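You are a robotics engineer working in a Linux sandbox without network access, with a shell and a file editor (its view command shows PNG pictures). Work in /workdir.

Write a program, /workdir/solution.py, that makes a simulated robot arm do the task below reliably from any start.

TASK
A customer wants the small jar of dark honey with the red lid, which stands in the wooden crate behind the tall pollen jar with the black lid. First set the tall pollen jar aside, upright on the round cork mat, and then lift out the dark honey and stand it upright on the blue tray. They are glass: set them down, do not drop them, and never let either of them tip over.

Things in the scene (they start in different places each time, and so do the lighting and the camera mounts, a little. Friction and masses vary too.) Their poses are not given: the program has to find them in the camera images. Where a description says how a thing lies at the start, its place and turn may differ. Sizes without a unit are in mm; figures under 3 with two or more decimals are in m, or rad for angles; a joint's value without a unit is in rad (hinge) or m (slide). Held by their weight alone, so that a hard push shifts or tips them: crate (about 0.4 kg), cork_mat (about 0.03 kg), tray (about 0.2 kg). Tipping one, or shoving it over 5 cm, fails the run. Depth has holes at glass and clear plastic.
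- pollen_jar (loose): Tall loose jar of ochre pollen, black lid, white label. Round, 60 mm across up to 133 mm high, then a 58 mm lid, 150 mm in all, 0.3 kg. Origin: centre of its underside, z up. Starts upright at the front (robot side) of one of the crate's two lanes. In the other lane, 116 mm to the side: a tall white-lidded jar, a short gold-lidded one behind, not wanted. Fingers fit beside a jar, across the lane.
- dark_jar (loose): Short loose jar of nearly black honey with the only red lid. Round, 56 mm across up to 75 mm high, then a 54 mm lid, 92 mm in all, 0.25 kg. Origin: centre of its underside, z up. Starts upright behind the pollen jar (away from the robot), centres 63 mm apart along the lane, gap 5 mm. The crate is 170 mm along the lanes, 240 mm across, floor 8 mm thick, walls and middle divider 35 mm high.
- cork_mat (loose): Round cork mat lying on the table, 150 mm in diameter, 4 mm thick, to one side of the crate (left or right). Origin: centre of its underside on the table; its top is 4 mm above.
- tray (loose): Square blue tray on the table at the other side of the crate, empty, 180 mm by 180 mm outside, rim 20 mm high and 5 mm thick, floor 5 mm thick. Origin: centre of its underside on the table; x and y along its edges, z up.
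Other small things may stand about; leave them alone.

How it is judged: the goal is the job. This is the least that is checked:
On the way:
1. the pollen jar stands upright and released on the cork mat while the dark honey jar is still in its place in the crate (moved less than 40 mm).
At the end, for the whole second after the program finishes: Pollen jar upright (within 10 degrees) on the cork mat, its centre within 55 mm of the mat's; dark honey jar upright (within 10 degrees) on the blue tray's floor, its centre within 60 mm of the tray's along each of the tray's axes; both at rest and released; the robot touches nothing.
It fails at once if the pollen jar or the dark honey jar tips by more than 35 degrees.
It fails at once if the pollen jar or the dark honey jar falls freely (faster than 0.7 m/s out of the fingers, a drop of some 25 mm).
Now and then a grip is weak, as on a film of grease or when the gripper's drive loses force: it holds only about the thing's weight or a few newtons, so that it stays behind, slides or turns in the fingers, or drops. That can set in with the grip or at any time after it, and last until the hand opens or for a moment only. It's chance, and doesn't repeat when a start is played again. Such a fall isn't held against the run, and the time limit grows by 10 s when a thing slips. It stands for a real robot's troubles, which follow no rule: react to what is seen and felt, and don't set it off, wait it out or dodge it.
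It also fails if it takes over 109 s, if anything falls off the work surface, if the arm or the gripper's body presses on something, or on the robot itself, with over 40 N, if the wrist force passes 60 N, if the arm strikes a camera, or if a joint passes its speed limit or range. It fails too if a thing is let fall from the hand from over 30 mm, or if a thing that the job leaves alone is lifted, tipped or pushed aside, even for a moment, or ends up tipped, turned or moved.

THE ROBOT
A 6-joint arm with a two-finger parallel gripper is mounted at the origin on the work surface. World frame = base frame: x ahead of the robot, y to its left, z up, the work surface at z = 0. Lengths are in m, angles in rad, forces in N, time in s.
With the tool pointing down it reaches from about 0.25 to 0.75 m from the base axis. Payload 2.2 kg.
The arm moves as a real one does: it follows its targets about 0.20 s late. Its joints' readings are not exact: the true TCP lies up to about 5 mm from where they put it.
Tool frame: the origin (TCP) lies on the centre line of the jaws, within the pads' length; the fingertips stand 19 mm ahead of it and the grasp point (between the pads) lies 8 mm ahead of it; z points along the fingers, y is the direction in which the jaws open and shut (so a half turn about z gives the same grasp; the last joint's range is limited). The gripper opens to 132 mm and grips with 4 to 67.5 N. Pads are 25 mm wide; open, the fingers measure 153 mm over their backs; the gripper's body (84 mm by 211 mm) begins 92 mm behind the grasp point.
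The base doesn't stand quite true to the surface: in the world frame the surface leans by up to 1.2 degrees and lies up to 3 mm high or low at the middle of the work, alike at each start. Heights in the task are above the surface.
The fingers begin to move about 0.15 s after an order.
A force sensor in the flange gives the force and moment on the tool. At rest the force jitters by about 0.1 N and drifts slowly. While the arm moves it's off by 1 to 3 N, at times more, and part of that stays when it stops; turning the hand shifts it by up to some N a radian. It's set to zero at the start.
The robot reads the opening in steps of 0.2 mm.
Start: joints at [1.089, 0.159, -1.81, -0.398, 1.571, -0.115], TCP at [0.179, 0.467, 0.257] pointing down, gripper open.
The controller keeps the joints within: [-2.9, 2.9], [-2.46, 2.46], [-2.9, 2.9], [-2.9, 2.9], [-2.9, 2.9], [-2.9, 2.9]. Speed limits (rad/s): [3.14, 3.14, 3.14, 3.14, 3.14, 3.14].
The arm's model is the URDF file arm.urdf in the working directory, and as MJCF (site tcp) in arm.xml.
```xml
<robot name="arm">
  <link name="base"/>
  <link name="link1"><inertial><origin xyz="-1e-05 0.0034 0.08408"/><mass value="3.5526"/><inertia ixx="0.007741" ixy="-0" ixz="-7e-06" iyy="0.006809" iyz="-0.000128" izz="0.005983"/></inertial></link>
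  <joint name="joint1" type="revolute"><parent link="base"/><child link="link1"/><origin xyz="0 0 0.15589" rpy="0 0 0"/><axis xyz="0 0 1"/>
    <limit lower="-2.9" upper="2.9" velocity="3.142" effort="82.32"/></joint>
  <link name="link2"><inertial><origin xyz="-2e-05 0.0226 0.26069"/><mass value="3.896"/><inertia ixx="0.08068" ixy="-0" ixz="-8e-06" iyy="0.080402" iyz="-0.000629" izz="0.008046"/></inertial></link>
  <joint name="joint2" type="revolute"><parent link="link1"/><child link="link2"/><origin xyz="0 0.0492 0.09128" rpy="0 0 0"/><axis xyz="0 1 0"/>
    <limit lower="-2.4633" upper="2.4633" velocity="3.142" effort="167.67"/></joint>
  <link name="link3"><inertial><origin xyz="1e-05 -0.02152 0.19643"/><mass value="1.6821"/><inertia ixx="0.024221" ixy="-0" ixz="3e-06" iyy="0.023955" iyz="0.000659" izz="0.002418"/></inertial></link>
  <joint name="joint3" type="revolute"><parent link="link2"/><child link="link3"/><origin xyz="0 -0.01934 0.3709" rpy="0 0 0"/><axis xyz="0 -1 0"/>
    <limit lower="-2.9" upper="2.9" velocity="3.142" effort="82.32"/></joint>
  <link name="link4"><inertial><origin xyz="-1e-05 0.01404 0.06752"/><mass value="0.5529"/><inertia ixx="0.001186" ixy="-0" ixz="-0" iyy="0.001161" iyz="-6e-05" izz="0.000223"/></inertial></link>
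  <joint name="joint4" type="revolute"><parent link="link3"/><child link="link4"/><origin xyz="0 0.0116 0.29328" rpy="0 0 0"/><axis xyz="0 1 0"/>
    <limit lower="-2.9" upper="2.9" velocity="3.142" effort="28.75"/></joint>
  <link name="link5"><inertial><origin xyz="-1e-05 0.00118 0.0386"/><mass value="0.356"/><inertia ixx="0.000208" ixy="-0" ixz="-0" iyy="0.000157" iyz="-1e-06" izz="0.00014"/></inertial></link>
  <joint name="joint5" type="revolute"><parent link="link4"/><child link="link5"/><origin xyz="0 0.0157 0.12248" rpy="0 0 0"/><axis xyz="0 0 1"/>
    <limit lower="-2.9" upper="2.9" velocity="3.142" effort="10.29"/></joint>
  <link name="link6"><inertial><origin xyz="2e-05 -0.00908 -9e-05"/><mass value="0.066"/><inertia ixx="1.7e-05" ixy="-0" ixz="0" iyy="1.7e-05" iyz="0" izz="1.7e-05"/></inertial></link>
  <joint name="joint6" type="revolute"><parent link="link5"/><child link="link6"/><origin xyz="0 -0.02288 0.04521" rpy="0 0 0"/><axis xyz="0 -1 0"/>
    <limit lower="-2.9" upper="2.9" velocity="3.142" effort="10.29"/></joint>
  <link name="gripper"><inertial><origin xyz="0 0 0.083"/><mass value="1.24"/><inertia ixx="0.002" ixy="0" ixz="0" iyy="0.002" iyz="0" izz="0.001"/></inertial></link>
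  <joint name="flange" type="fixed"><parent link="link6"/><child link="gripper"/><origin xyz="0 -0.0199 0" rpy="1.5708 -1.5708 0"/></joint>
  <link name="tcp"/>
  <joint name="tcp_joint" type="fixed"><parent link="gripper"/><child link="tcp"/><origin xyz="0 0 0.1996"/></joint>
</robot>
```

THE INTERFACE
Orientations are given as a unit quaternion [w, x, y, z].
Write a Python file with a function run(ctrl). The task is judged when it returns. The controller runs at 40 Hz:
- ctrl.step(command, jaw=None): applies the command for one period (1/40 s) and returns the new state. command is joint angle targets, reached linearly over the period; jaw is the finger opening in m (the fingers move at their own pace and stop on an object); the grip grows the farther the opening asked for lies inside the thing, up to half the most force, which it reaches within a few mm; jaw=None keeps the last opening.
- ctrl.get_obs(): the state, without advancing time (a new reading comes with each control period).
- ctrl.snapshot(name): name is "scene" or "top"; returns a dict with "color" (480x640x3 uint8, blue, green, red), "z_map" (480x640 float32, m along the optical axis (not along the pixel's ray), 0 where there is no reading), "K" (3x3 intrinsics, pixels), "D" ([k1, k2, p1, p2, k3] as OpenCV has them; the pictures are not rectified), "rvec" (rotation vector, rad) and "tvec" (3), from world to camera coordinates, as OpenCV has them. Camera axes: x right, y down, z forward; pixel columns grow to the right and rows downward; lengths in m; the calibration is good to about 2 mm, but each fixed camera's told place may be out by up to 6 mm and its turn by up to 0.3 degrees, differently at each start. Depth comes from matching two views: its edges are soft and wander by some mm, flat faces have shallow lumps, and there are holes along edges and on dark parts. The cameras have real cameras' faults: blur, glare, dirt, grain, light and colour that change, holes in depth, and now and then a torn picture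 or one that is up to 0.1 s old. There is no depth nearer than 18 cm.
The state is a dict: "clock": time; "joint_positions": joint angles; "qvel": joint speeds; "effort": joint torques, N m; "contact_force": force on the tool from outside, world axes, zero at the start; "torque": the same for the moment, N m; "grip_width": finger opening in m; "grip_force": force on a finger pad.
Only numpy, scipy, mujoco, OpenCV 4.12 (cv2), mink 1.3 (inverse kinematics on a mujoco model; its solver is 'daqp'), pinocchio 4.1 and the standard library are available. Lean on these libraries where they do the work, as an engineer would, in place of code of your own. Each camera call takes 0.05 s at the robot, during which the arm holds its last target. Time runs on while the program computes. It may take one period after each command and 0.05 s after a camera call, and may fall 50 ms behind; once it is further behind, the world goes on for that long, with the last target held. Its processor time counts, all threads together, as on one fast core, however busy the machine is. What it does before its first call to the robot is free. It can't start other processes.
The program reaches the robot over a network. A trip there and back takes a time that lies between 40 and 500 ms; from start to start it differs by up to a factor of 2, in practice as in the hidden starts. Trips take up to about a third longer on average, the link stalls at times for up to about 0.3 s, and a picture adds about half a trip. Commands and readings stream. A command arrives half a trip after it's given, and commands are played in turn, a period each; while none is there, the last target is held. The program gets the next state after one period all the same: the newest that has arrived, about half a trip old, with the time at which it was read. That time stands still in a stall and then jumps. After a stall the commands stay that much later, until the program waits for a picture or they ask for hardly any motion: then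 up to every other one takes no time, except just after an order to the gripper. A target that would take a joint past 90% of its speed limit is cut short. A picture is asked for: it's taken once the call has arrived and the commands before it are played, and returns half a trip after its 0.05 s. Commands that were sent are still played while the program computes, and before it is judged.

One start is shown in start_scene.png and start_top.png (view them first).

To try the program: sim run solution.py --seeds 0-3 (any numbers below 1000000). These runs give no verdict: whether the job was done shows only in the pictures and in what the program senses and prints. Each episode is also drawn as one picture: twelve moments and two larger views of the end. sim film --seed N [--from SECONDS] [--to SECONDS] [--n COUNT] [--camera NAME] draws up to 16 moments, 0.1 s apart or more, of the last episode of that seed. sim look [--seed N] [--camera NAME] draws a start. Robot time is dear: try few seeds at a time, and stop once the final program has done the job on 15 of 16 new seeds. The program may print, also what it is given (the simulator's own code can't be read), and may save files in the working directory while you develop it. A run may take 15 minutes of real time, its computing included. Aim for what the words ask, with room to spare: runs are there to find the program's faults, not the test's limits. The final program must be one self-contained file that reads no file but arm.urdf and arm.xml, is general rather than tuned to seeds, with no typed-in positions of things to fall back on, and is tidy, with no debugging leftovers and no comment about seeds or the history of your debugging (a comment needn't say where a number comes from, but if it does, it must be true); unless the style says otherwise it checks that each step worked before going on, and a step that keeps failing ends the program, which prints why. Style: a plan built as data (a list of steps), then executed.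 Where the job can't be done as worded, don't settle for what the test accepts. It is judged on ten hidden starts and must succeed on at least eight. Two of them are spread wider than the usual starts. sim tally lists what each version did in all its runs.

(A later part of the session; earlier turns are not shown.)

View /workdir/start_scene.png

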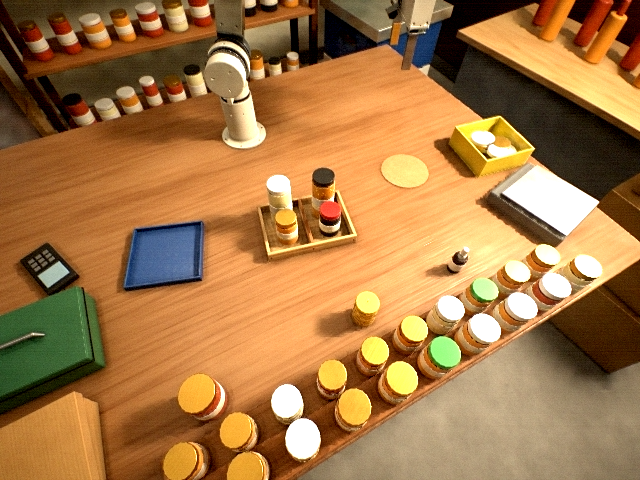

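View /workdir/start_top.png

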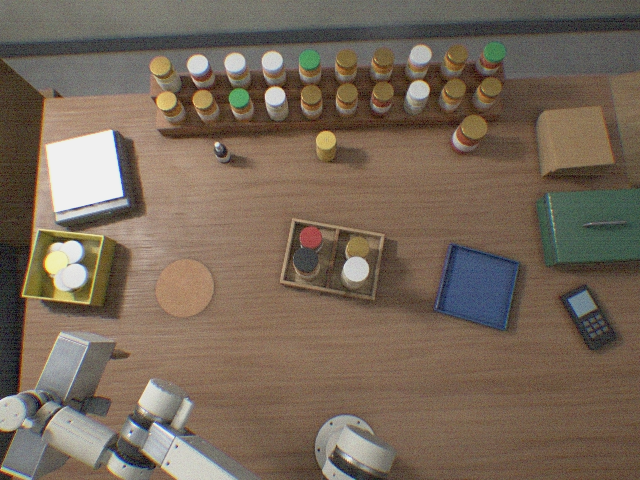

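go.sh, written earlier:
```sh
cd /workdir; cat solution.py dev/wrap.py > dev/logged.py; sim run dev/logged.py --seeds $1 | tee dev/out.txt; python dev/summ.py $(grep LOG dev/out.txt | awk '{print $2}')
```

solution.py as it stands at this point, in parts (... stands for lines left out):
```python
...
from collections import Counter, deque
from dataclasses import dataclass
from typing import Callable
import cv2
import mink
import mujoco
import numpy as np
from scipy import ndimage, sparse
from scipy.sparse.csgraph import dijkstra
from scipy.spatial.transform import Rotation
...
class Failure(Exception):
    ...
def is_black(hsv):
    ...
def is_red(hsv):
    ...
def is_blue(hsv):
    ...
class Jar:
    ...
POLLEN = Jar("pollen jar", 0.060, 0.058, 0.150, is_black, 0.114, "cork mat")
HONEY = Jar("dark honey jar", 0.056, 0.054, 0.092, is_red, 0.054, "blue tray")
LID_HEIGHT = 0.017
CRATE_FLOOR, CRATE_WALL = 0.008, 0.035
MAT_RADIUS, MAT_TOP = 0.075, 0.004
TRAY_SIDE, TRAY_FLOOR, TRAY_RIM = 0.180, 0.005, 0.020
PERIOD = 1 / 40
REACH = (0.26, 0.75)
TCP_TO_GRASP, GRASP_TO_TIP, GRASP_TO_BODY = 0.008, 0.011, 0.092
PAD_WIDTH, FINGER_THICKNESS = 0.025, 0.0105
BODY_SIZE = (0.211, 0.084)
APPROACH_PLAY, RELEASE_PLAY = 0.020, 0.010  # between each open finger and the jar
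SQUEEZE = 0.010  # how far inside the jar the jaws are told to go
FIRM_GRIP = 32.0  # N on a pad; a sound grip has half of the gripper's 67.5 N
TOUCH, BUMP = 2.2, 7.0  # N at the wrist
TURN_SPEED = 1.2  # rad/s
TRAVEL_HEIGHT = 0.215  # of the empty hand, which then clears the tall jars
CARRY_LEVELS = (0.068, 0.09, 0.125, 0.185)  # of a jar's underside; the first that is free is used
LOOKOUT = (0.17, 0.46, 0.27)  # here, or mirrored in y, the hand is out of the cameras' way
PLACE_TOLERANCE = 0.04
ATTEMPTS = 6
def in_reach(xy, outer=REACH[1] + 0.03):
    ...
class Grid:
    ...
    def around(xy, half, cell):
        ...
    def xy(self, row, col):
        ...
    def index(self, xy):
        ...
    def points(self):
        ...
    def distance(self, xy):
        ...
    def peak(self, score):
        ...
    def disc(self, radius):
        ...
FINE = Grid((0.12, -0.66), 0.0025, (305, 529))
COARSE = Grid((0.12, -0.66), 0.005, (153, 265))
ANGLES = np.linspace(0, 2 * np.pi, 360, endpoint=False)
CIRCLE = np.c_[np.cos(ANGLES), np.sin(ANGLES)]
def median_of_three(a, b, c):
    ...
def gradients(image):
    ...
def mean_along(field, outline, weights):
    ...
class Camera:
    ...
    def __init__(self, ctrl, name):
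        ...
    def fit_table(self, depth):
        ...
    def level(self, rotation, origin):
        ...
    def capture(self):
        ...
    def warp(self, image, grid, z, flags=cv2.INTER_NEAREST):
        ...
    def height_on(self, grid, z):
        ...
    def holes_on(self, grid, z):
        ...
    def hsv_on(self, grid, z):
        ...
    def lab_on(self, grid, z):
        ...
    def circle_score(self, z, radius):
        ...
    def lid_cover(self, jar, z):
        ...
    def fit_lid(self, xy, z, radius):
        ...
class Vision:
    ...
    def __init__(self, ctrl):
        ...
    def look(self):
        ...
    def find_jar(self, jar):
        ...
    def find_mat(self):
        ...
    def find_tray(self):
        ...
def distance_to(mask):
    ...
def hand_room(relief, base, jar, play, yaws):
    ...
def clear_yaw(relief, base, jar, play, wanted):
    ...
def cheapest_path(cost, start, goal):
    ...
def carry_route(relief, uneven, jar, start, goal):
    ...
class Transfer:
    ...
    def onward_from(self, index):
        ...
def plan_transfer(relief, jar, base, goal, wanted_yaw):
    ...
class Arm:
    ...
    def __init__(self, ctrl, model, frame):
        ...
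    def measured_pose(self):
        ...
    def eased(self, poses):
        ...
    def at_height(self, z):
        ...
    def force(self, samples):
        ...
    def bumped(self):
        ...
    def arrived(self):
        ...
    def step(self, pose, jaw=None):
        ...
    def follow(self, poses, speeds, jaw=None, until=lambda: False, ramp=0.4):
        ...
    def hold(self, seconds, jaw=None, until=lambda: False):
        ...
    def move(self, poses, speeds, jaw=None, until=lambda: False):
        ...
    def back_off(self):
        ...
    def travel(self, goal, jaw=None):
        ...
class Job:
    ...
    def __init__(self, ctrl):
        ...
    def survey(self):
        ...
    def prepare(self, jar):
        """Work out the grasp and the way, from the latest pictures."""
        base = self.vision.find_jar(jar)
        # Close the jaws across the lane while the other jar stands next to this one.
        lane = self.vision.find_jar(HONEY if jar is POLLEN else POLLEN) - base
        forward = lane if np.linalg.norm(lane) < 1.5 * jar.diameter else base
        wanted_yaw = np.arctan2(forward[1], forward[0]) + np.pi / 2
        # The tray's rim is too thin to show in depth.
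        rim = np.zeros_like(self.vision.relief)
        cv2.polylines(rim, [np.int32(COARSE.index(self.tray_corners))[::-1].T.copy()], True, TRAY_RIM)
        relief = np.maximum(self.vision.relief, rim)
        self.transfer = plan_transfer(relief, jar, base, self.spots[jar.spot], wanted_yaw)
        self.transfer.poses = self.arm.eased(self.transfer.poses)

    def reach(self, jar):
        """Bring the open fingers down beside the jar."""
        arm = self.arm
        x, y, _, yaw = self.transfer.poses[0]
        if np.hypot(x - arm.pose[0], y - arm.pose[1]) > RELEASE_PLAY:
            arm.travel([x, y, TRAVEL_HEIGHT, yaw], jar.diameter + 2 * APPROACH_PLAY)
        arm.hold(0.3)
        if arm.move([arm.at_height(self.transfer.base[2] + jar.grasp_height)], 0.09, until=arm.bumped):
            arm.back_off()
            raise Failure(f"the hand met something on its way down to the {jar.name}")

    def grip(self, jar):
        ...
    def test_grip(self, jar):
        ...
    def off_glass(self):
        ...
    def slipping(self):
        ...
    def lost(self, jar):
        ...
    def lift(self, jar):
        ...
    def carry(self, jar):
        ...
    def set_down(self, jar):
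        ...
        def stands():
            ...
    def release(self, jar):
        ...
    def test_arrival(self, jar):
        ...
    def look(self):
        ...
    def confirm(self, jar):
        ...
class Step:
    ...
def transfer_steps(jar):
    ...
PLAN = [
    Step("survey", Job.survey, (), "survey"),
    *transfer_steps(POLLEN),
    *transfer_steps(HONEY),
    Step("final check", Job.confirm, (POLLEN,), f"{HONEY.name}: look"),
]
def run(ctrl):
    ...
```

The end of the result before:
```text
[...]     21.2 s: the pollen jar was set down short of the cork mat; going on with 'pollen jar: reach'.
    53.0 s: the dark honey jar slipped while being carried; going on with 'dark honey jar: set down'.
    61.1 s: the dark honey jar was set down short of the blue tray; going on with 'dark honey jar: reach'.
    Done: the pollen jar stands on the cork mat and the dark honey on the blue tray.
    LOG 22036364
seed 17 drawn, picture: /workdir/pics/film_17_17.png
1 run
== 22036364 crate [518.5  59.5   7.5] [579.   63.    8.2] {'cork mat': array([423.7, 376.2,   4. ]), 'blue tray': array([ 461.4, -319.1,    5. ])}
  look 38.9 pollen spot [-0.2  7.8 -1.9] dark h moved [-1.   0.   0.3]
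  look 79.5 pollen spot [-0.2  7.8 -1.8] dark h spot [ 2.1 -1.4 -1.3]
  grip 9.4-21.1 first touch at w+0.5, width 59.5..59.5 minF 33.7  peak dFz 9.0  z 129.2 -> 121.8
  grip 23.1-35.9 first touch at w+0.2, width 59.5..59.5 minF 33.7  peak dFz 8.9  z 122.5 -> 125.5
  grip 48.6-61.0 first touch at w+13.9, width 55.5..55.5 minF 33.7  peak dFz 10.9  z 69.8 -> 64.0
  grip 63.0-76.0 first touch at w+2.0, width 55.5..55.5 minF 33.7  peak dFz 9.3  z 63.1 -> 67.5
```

```bash
cd /workdir; python - <<'E'
s=open('solution.py').read()
a='''        arm.hold(0.3)
        if arm.move([arm.at_height(self.transfer.base'''
assert a in s
s=s.replace(a,'''        arm.hold(0.5)  # for a quiet force reading to compare with
        if arm.move([arm.at_height(self.transfer.base''')
open('solution.py','w').write(s)
import pickle,glob,numpy as np,mujoco
np.set_printoptions(precision=1,suppress=True)
m=mujoco.MjModel.from_xml_path('arm.xml');d=mujoco.MjData(m)
for f in sorted(glob.glob('dev/data/r*'))[1:]:
    log,_=pickle.load(open(f,'rb'));g=lambda k:np.array([o[k] for _,_,o in log])
    F,T,G,Q=g('contact_force'),g('torque'),g('grip_force'),g('joint_positions');out=[]
    for a in np.flatnonzero(np.diff((G>1.5).astype(int))>0):
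        if G[a+70]<30 or G[a+20]<30 or G[a-30]>1:continue
        d.qpos[:]=Q[a];mujoco.mj_kinematics(m,d);R=d.site_xmat[0].reshape(3,3)
        pre,post=slice(a-50,a-15),slice(a+75,a+98)
        dF=F[post].mean(0)-F[pre].mean(0);dT=T[post].mean(0)-T[pre].mean(0)
        r=np.array([dT[1],-dT[0],0])/-dF[2]*1e3
        out.append('W %.1f pad %.1f jaw %.1f |'%(-dF[2],r@R[:,0],r@R[:,1]))
    print(f[-12:],*out)
E
```

```text
21995815.pkl W 3.7 pad 3.7 jaw -3.2 | W 3.0 pad -3.1 jaw -4.4 |
21995901.pkl W 4.0 pad 6.4 jaw -0.1 | W 2.6 pad 3.2 jaw 1.2 |
21995943.pkl W 3.5 pad -0.8 jaw -0.2 | W 1.8 pad 0.3 jaw -3.6 |
21996244.pkl W 4.2 pad -1.8 jaw 1.7 | W 2.6 pad -0.9 jaw 3.4 |
22005047.pkl W 3.0 pad 4.6 jaw -4.2 | W 3.6 pad -1.3 jaw -4.6 |
22005140.pkl W 3.9 pad -3.6 jaw -0.3 | W 2.6 pad -2.5 jaw -1.9 |
22005324.pkl W 3.2 pad -6.3 jaw 3.7 | W 2.8 pad -9.0 jaw 10.7 |
22006871.pkl W 3.3 pad 6.5 jaw -1.0 | W 2.7 pad 4.9 jaw -0.4 | W 3.1 pad 4.9 jaw -2.2 |
22009565.pkl W 4.2 pad -0.8 jaw -4.9 | W 2.7 pad 1.6 jaw -3.3 |
22009816.pkl W 3.2 pad 0.5 jaw -4.0 | W 3.5 pad -0.6 jaw -2.0 |
22036364.pkl W 3.3 pad -1.9 jaw 10.8 | W 2.3 pad 3.7 jaw 0.2 | W 3.6 pad -1.2 jaw 7.8 | W 3.1 pad 2.4 jaw 3.3 |
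```

```bash
cd /workdir; sed -i "s/too thin to show in depth\./too thin to show reliably in depth./" solution.py; awk 'length>120' solution.py; md5sum solution.py; bash dev/go.sh 100-105 | grep -v drawn
```

```text
219bccab480e9e9f6b7a009022ea1fc6  solution.py
seed 100: ran (57.2 s, 0.57 s of it while the program computed)
  peaks (forces smoothed over 0.04 s; joint_speed as a share of its limit): {'wrist_N': 9.17, 'joint_speed': 0.27}
  printed:
    Done: the pollen jar stands on the cork mat and the dark honey on the blue tray.
    LOG 22043158
seed 101: ran (59.72 s, 0.61 s of it while the program computed)
  peaks (forces smoothed over 0.04 s; joint_speed as a share of its limit): {'wrist_N': 9.13, 'joint_speed': 0.25}
  printed:
    Done: the pollen jar stands on the cork mat and the dark honey on the blue tray.
    LOG 22043144
seed 102: ran (62.03 s, 0.6 s of it while the program computed)
  peaks (forces smoothed over 0.04 s; joint_speed as a share of its limit): {'wrist_N': 9.91, 'joint_speed': 0.25}
  printed:
    Done: the pollen jar stands on the cork mat and the dark honey on the blue tray.
    LOG 22043219
seed 103: ran (61.68 s, 0.57 s of it while the program computed)
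  peaks (forces smoothed over 0.04 s; joint_speed as a share of its limit): {'wrist_N': 13.74, 'joint_speed': 0.29}
  printed:
    Done: the pollen jar stands on the cork mat and the dark honey on the blue tray.
    LOG 22043225
seed 104: ran (58.15 s, 0.53 s of it while the program computed)
  peaks (forces smoothed over 0.04 s; joint_speed as a share of its limit): {'wrist_N': 13.78, 'joint_speed': 0.27}
  printed:
    Done: the pollen jar stands on the cork mat and the dark honey on the blue tray.
    LOG 22046280
seed 105: ran (58.68 s, 0.54 s of it while the program computed)
  peaks (forces smoothed over 0.04 s; joint_speed as a share of its limit): {'wrist_N': 10.11, 'joint_speed': 0.23}
  printed:
    Done: the pollen jar stands on the cork mat and the dark honey on the blue tray.
    LOG 22046484
6 run
== 22043158 crate [459.   71.5   7.8] [521.5  72.    5.6] {'cork mat': array([421.2, 422.5,   4. ]), 'blue tray': array([ 413.6, -250.6,    5. ])}
  look 26.8 pollen spot [-3.8 -4.  -1.5] dark h moved [-0.5  0.   0.3]
  look 53.7 pollen spot [-3.8 -4.  -1.3] dark h spot [-1.1 -4.4 -0.2]
  grip 9.2-23.9 first touch at w+11.5, width 59.5..59.5 minF 33.7  peak dFz 7.9  z 130.0 -> 125.1
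  grip 36.0-50.0 first touch at w+2.2, width 55.5..55.5 minF 33.7  peak dFz 8.8  z 67.5 -> 66.3
== 22043144 crate [ 491.5 -183.5    8. ] [ 554.  -193.5    7.8] {'cork mat': array([ 457.5, -416.2,    4. ]), 'blue tray': array([475.9, 248.4,   5. ])}
  look 27.1 pollen spot [-1.5 -4.3 -1.6] dark h moved [ 0.5 -0.5 -1. ]
  look 55.7 pollen spot [-1.5 -4.3 -1.5] dark h spot [ 2.1  5.1 -1.9]
  grip 11.0-24.1 first touch at w+5.0, width 59.5..59.5 minF 24.8  peak dFz 6.7  z 130.9 -> 134.1
  grip 36.9-52.1 first touch at w+0.7, width 55.5..55.5 minF 33.7  peak dFz 9.1  z 69.1 -> 65.9
== 22043219 crate [521.5  54.    9.3] [583.5  52.    7.9] {'cork mat': array([ 487.5, -263.8,    4. ]), 'blue tray': array([438.9, 453.5,   5. ])}
  look 27.3 pollen spot [-1.5 -3.7 -0.6] dark h moved [ 0.   0.  -0.3]
  look 57.5 pollen spot [-1.5 -3.7 -0.5] dark h spot [ 2.1  9.  -1.6]
  grip 11.0-24.0 first touch at w+0.5, width 59.5..59.5 minF 33.7  peak dFz 9.6  z 131.3 -> 128.0
  grip 38.3-53.9 first touch at w+7.7, width 55.5..55.5 minF 33.7  peak dFz 9.8  z 69.1 -> 65.9
== 22043225 crate [542.  169.    7.2] [605.  163.5   7.3] {'cork mat': array([405. , 452.5,   4. ]), 'blue tray': array([ 466.7, -224. ,    5. ])}
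  look 27.8 pollen spot [ 0.5  3.5 -1.6] dark h moved [-1.  0. -0.]
  look 57.3 pollen spot [ 0.5  4.  -1.3] dark h spot [ 0.3 -4.  -1.3]
  grip 10.5-24.8 first touch at w+2.2, width 59.5..59.5 minF 33.7  peak dFz 8.1  z 128.9 -> 125.2
  grip 38.3-53.6 first touch at w+1.2, width 55.5..55.5 minF 33.7  peak dFz 13.2  z 68.5 -> 67.7
== 22046280 crate [417.5 120.5   7.8] [479.5 114.    7.4] {'cork mat': array([ 368.8, -233.8,    4. ]), 'blue tray': array([387.5, 391.9,   5. ])}
  look 27.2 pollen spot [-0.3 -3.8  0. ] dark h moved [ 0.   0.  -0.5]
  look 54.2 pollen spot [-0.8 -3.8 -0.4] dark h spot [-1.   7.6 -1.1]
  grip 9.8-24.1 first touch at w+2.5, width 59.5..59.5 minF 33.7  peak dFz 13.5  z 130.3 -> 127.4
  grip 37.5-50.8 first touch at w+5.5, width 55.5..55.5 minF 33.7  peak dFz 8.4  z 68.8 -> 65.8
== 22046484 crate [ 608.  -100.5    7.5] [669.  -82.    7.9] {'cork mat': array([501.2, 286.2,   4. ]), 'blue tray': array([ 571.8, -377.2,    5. ])}
  look 28.2 pollen spot [ 2.8  1.8 -0.7] dark h moved [-0.5 -0.  -0.4]
  look 55.0 pollen spot [ 3.2  1.3 -0.4] dark h spot [-0.3 -2.8 -1.5]
  grip 10.1-25.0 first touch at w+4.2, width 59.5..59.5 minF 33.7  peak dFz 10.1  z 128.9 -> 124.7
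  grip 38.3-51.3 first touch at w+0.7, width 55.5..55.5 minF 33.7  peak dFz 7.8  z 68.5 -> 66.9
```

```bash
cd /workdir; bash dev/go.sh 106-111 | grep -v drawn
```

```text
seed 106: ran (57.19 s, 0.63 s of it while the program computed)
  peaks (forces smoothed over 0.04 s; joint_speed as a share of its limit): {'wrist_N': 12.78, 'joint_speed': 0.28}
  printed:
    Done: the pollen jar stands on the cork mat and the dark honey on the blue tray.
    LOG 22050975
seed 107: ran (63.41 s, 0.55 s of it while the program computed)
  peaks (forces smoothed over 0.04 s; joint_speed as a share of its limit): {'wrist_N': 7.18, 'joint_speed': 0.23}
  printed:
    11.9 s: the grip on the pollen jar is weak (7 N); going on with 'pollen jar: grip'.
    Done: the pollen jar stands on the cork mat and the dark honey on the blue tray.
    LOG 22051304
seed 108: ran (59.48 s, 0.57 s of it while the program computed)
  peaks (forces smoothed over 0.04 s; joint_speed as a share of its limit): {'wrist_N': 7.35, 'joint_speed': 0.26}
  printed:
    Done: the pollen jar stands on the cork mat and the dark honey on the blue tray.
    LOG 22051032
seed 109: ran (56.33 s, 0.61 s of it while the program computed)
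  peaks (forces smoothed over 0.04 s; joint_speed as a share of its limit): {'wrist_N': 9.54, 'joint_speed': 0.26}
  printed:
    Done: the pollen jar stands on the cork mat and the dark honey on the blue tray.
    LOG 22050968
seed 110: ran (62.64 s, 0.52 s of it while the program computed)
  peaks (forces smoothed over 0.04 s; joint_speed as a share of its limit): {'wrist_N': 10.49, 'joint_speed': 0.25}
  printed:
    Done: the pollen jar stands on the cork mat and the dark honey on the blue tray.
    LOG 22054341
seed 111: ran (59.85 s, 0.56 s of it while the program computed)
  peaks (forces smoothed over 0.04 s; joint_speed as a share of its limit): {'wrist_N': 8.67, 'joint_speed': 0.24}
  printed:
    Done: the pollen jar stands on the cork mat and the dark honey on the blue tray.
    LOG 22054217
6 run
== 22050975 crate [447.5 -17.    7.5] [511.5 -17.    7.3] {'cork mat': array([ 293.8, -362.5,    4. ]), 'blue tray': array([320. , 305.4,   5. ])}
  look 26.8 pollen spot [-3.2 -8.  -0.1] dark h moved [-0.5 -0.5 -0. ]
  look 53.5 pollen spot [-3.7 -8.5 -0.4] dark h spot [ 1.   2.6 -0.8]
  grip 10.0-24.2 first touch at w+8.7, width 59.5..59.5 minF 33.7  peak dFz 12.3  z 130.1 -> 127.7
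  grip 36.5-50.2 first touch at w+3.5, width 55.5..55.5 minF 33.7  peak dFz 10.6  z 69.2 -> 67.1
== 22051304 crate [590.  -67.    6.5] [650.5 -57.5   7. ] {'cork mat': array([553.8, 338.8,   4. ]), 'blue tray': array([ 549.2, -321.2,    5. ])}
  look 31.2 pollen spot [-0.2 -4.8  1.1] dark h moved [0.5 0.  0.1]
  look 59.2 pollen spot [-0.2 -4.8  0.8] dark h spot [-2.2 -5.3 -1.1]
  grip 11.1-11.8 first touch at w+12.5, width 59.5..59.5 minF 6.4  peak dFz 0.4  z 128.4 -> 128.4
  grip 13.0-27.8 first touch at w+0.5, width 59.5..59.5 minF 33.7  peak dFz 7.1  z 128.4 -> 123.3
  grip 42.0-55.3 first touch at w+7.2, width 55.5..55.5 minF 33.7  peak dFz 6.8  z 68.5 -> 66.7
== 22051032 crate [653.   56.    7.6] [715.   55.    6.4] {'cork mat': array([578.8, 417.5,   4. ]), 'blue tray': array([ 594.3, -235.2,    5. ])}
  look 27.8 pollen spot [ 1.3  0.  -1.4] dark h moved [0.5 0.  0.5]
  look 55.6 pollen spot [ 1.8  0.  -1. ] dark h spot [-1.8 -5.3 -2.2]
  grip 10.3-24.4 first touch at w+6.5, width 59.5..59.5 minF 33.7  peak dFz 7.6  z 127.8 -> 123.2
  grip 38.0-51.5 first touch at w+3.2, width 55.5..55.5 minF 33.7  peak dFz 7.3  z 66.5 -> 65.2
== 22050968 crate [ 457.  -126.5    7.5] [ 522.5 -128.5    6.6] {'cork mat': array([370. , 268.8,   4. ]), 'blue tray': array([ 348. , -388.2,    5. ])}
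  look 26.6 pollen spot [1.5 0.8 0.8] dark h moved [-1.   0.   0.5]
  look 52.9 pollen spot [ 0.5  1.3 -0.1] dark h spot [-2.5 -4.8 -0.2]
  grip 9.6-23.7 first touch at w+7.7, width 59.5..59.5 minF 33.7  peak dFz 8.9  z 130.6 -> 126.4
  grip 36.4-49.8 first touch at w+5.5, width 55.5..55.5 minF 33.7  peak dFz 8.4  z 69.4 -> 68.6
== 22054341 crate [557.   13.5   7.8] [621.5  14.    8.1] {'cork mat': array([450. , 416.2,   4. ]), 'blue tray': array([ 436.5, -273.4,    5. ])}
  look 29.4 pollen spot [-0.5  3.7  0.8] dark h moved [ 0.5 -0.5 -0.1]
  look 57.9 pollen spot [-0.5  3.7  0.1] dark h spot [-2.  -5.6 -1.5]
  grip 11.4-26.1 first touch at w+5.2, width 59.5..59.5 minF 33.7  peak dFz 8.5  z 129.3 -> 125.2
  grip 40.6-54.3 first touch at w+5.5, width 55.5..55.5 minF 33.7  peak dFz 10.0  z 68.9 -> 68.4
== 22054217 crate [584.5  -7.    6.9] [647.   -0.    7.1] {'cork mat': array([545. , 336.2,   4. ]), 'blue tray': array([ 588.9, -389.9,    5. ])}
  look 26.8 pollen spot [ 4.5 -2.7 -1.1] dark h moved [-0.5  0.  -0.7]
  look 56.2 pollen spot [ 4.5 -2.7 -0.9] dark h spot [ 1.1 -7.6 -0.9]
  grip 10.0-23.6 first touch at w+11.2, width 59.5..59.5 minF 33.7  peak dFz 6.7  z 128.4 -> 123.5
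  grip 36.7-52.3 first touch at w+6.5, width 55.5..55.5 minF 33.7  peak dFz 9.3  z 67.4 -> 65.6
```

```bash
cd /workdir; sim run solution.py --seeds 112-115; md5sum solution.py; python - <<'E'
import pickle,glob,numpy as np,cv2
ims=[]
for f in sorted(glob.glob('dev/data/r2204*')+glob.glob('dev/data/r2205*')):
    _,s=pickle.load(open(f,'rb'));t=[r['color'].astype(np.float32) for n,_,r in s if n=='top']
    a,b=np.median(t[1:4],0),np.median(t[-3:],0);b*=a.mean((0,1))/b.mean((0,1))
    ims.append(np.clip(128+2*cv2.GaussianBlur(b-a,(0,0),.8),0,255).astype(np.uint8)[60:380,60:580])
cv2.imwrite('dev/v.png',np.vstack([np.hstack(ims[i:i+3]) for i in range(0,12,3)]))
ims=[cv2.resize(cv2.imread(sorted(glob.glob('pics/film_*_%d.png'%k))[-1])[675:,600:],(480,360)) for k in range(100,116)]
cv2.imwrite('dev/v2.png',np.vstack([np.hstack(ims[i:i+4]) for i in range(0,16,4)]))
E
sim tally
```

View /workdir/dev/v.png

View /workdir/dev/v2.png

```text
seed 112: ran (59.92 s, 0.47 s of it while the program computed)
  peaks (forces smoothed over 0.04 s; joint_speed as a share of its limit): {'wrist_N': 13.19, 'joint_speed': 0.26}
  printed:
    Done: the pollen jar stands on the cork mat and the dark honey on the blue tray.
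seed 113: ran (55.74 s, 0.46 s of it while the program computed)
  peaks (forces smoothed over 0.04 s; joint_speed as a share of its limit): {'wrist_N': 7.78, 'joint_speed': 0.26}
  printed:
    Done: the pollen jar stands on the cork mat and the dark honey on the blue tray.
seed 114: ran (57.22 s, 0.45 s of it while the program computed)
  peaks (forces smoothed over 0.04 s; joint_speed as a share of its limit): {'wrist_N': 8.81, 'joint_speed': 0.25}
  printed:
    Done: the pollen jar stands on the cork mat and the dark honey on the blue tray.
seed 115: ran (59.81 s, 0.46 s of it while the program computed)
  peaks (forces smoothed over 0.04 s; joint_speed as a share of its limit): {'wrist_N': 8.91, 'joint_speed': 0.26}
  printed:
    Done: the pollen jar stands on the cork mat and the dark honey on the blue tray.
seed 112 drawn, picture: /workdir/pics/film_33_112.png
seed 113 drawn, picture: /workdir/pics/film_33_113.png
seed 114 drawn, picture: /workdir/pics/film_33_114.png
seed 115 drawn, picture: /workdir/pics/film_33_115.png
4 run
219bccab480e9e9f6b7a009022ea1fc6  solution.py
version 1, dev/cap.py: 4 runs, on seeds 0-3; peak wrist force 0 N, highest fall 0 mm, largest shift of a thing to be left alone 0 mm
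version 2, dev/logged.py: 1 runs, on seeds 0; peak wrist force 11 N, highest fall 0 mm, largest shift of a thing to be left alone 0 mm
version 3, dev/logged.py: 4 runs, on seeds 0-3; peak wrist force 19 N, highest fall 0 mm, largest shift of a thing to be left alone 0 mm
version 4, dev/logged.py: 6 runs, on seeds 10-15; peak wrist force 12 N, highest fall 0 mm, largest shift of a thing to be left alone 0 mm
version 5, dev/injected.py: 1 runs, on seeds 16; peak wrist force 10 N, highest fall 0 mm, largest shift of a thing to be left alone 0 mm
version 6, dev/injected.py: 1 runs, on seeds 17; peak wrist force 11 N, highest fall 0 mm, largest shift of a thing to be left alone 0 mm
version 7, dev/logged.py: 12 runs, on seeds 100-111; peak wrist force 14 N, highest fall 0 mm, largest shift of a thing to be left alone 0 mm
version 8, solution.py as it stands: 4 runs, on seeds 112-115; peak wrist force 13 N, highest fall 0 mm, largest shift of a thing to be left alone 0 mm
```

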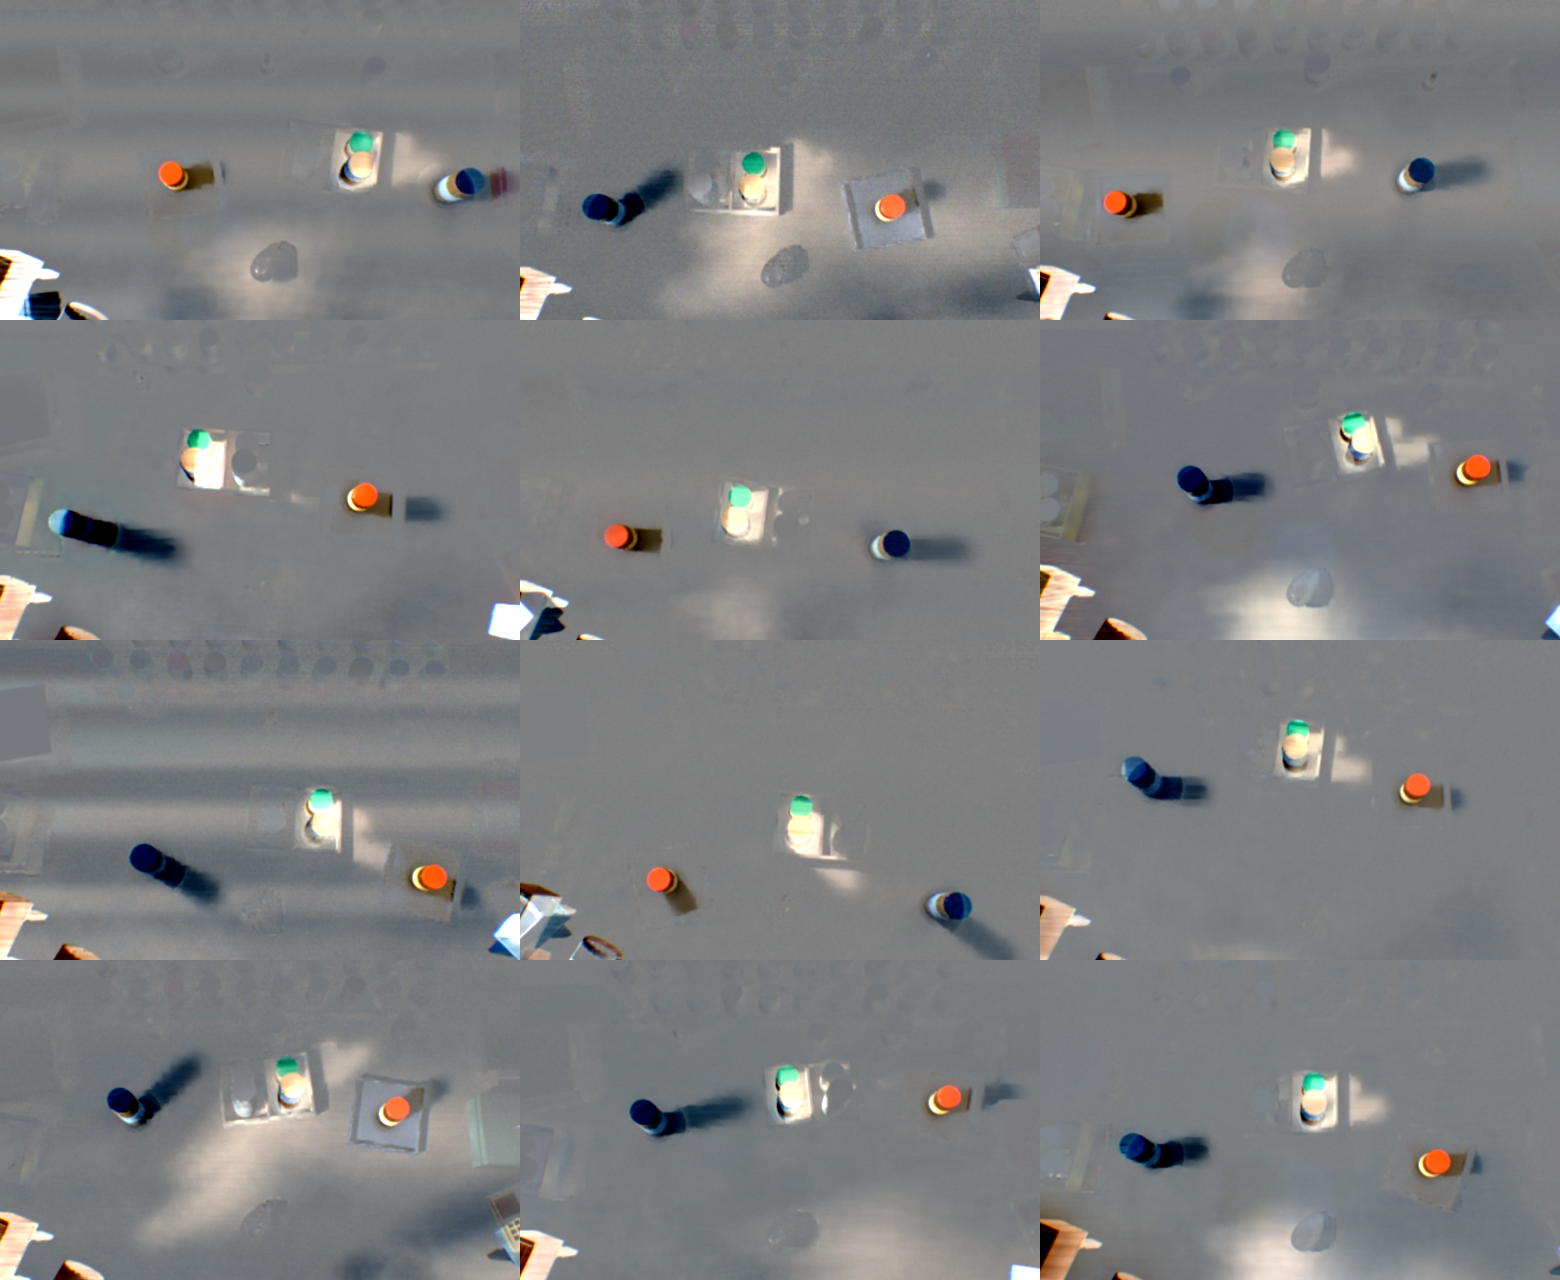

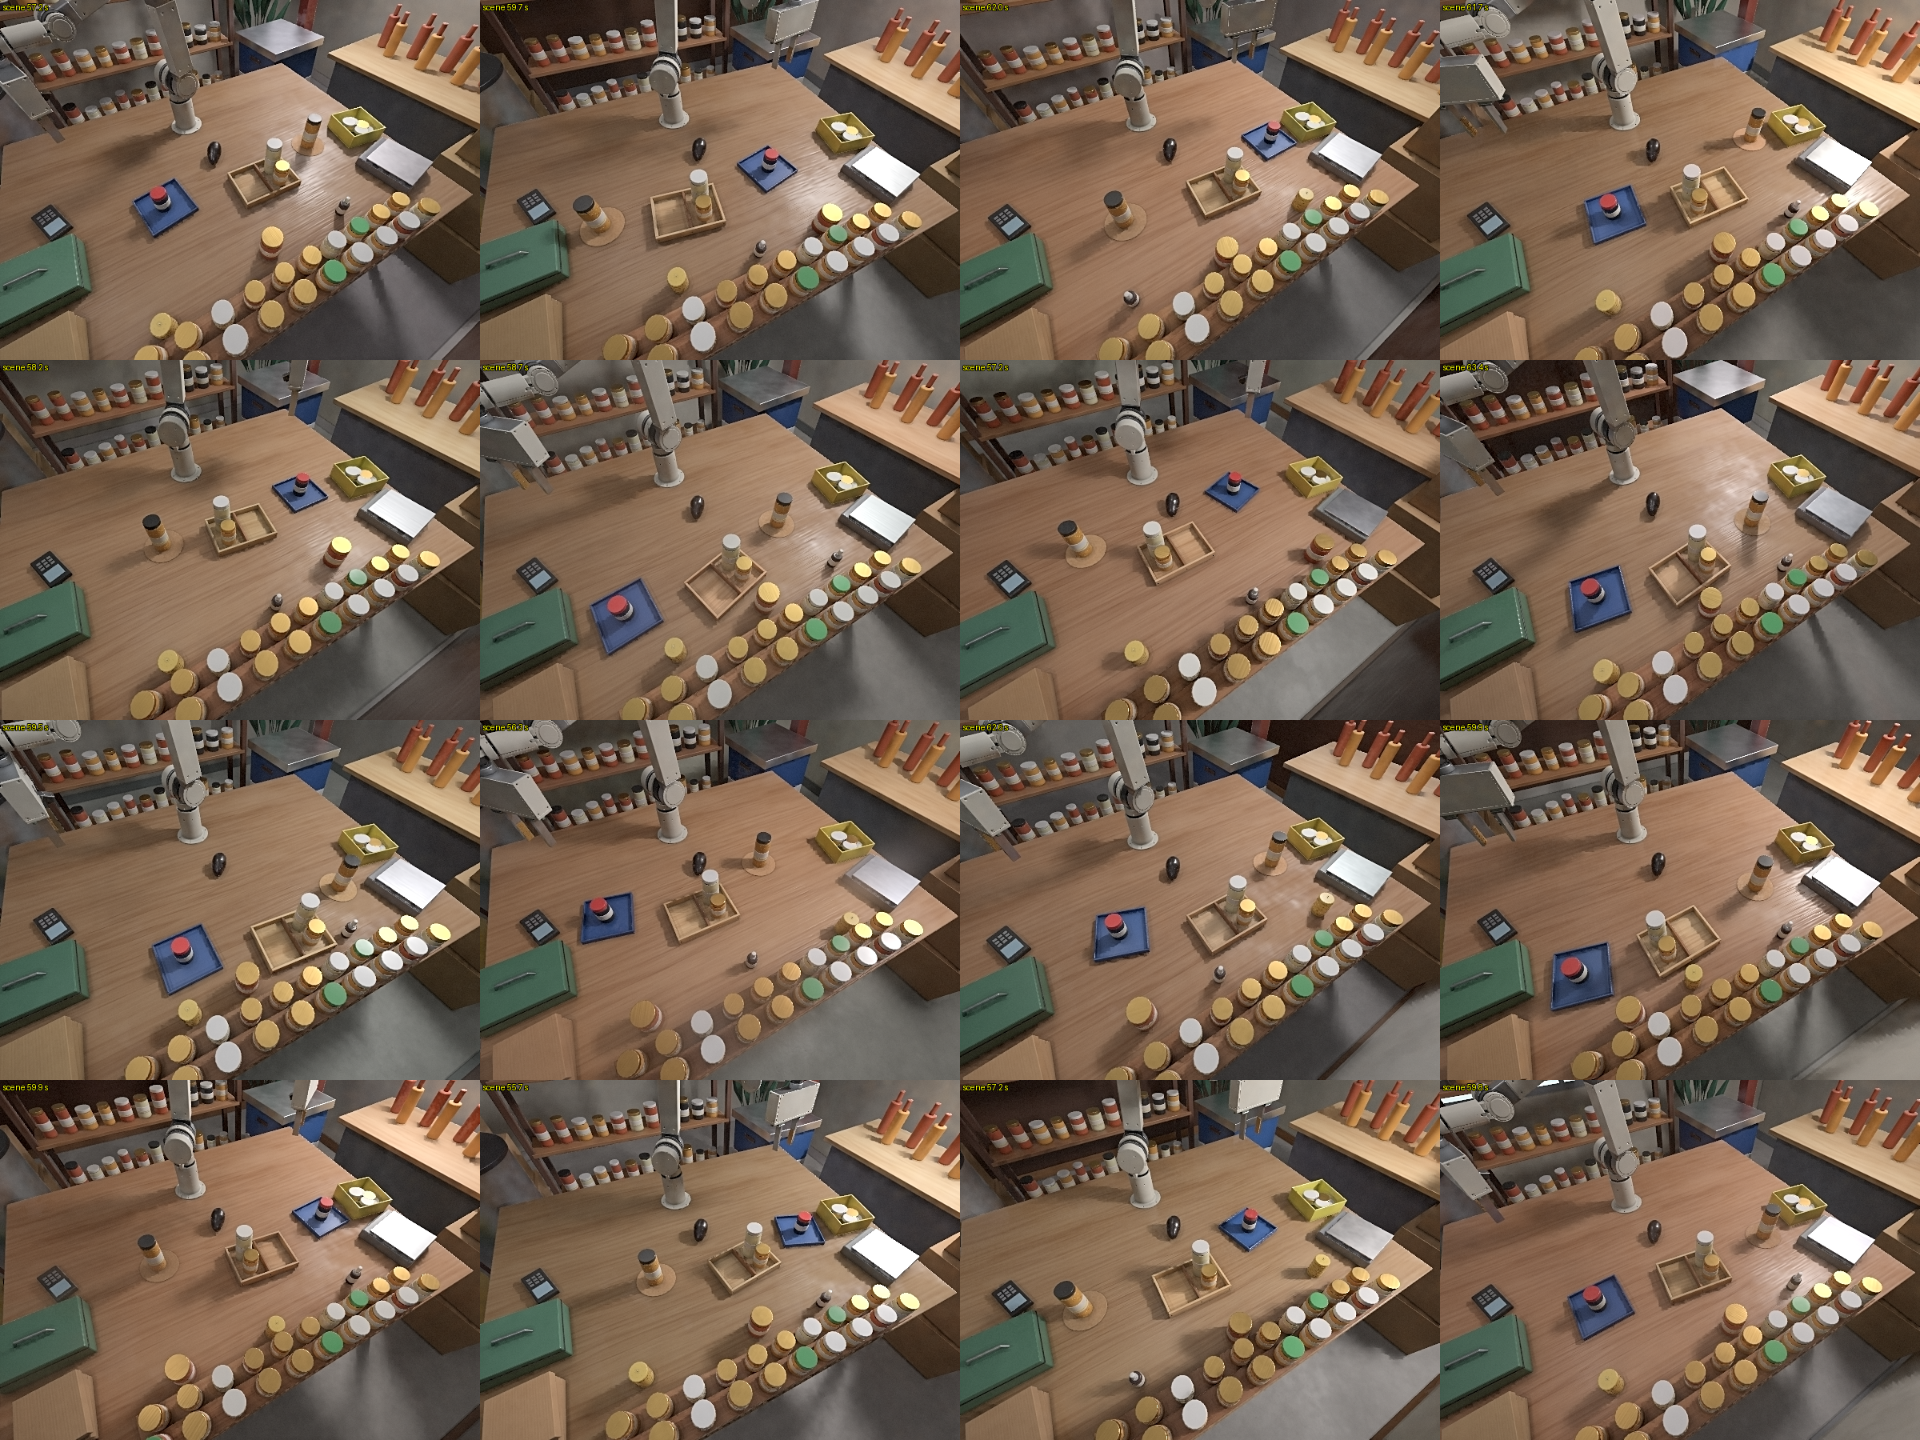

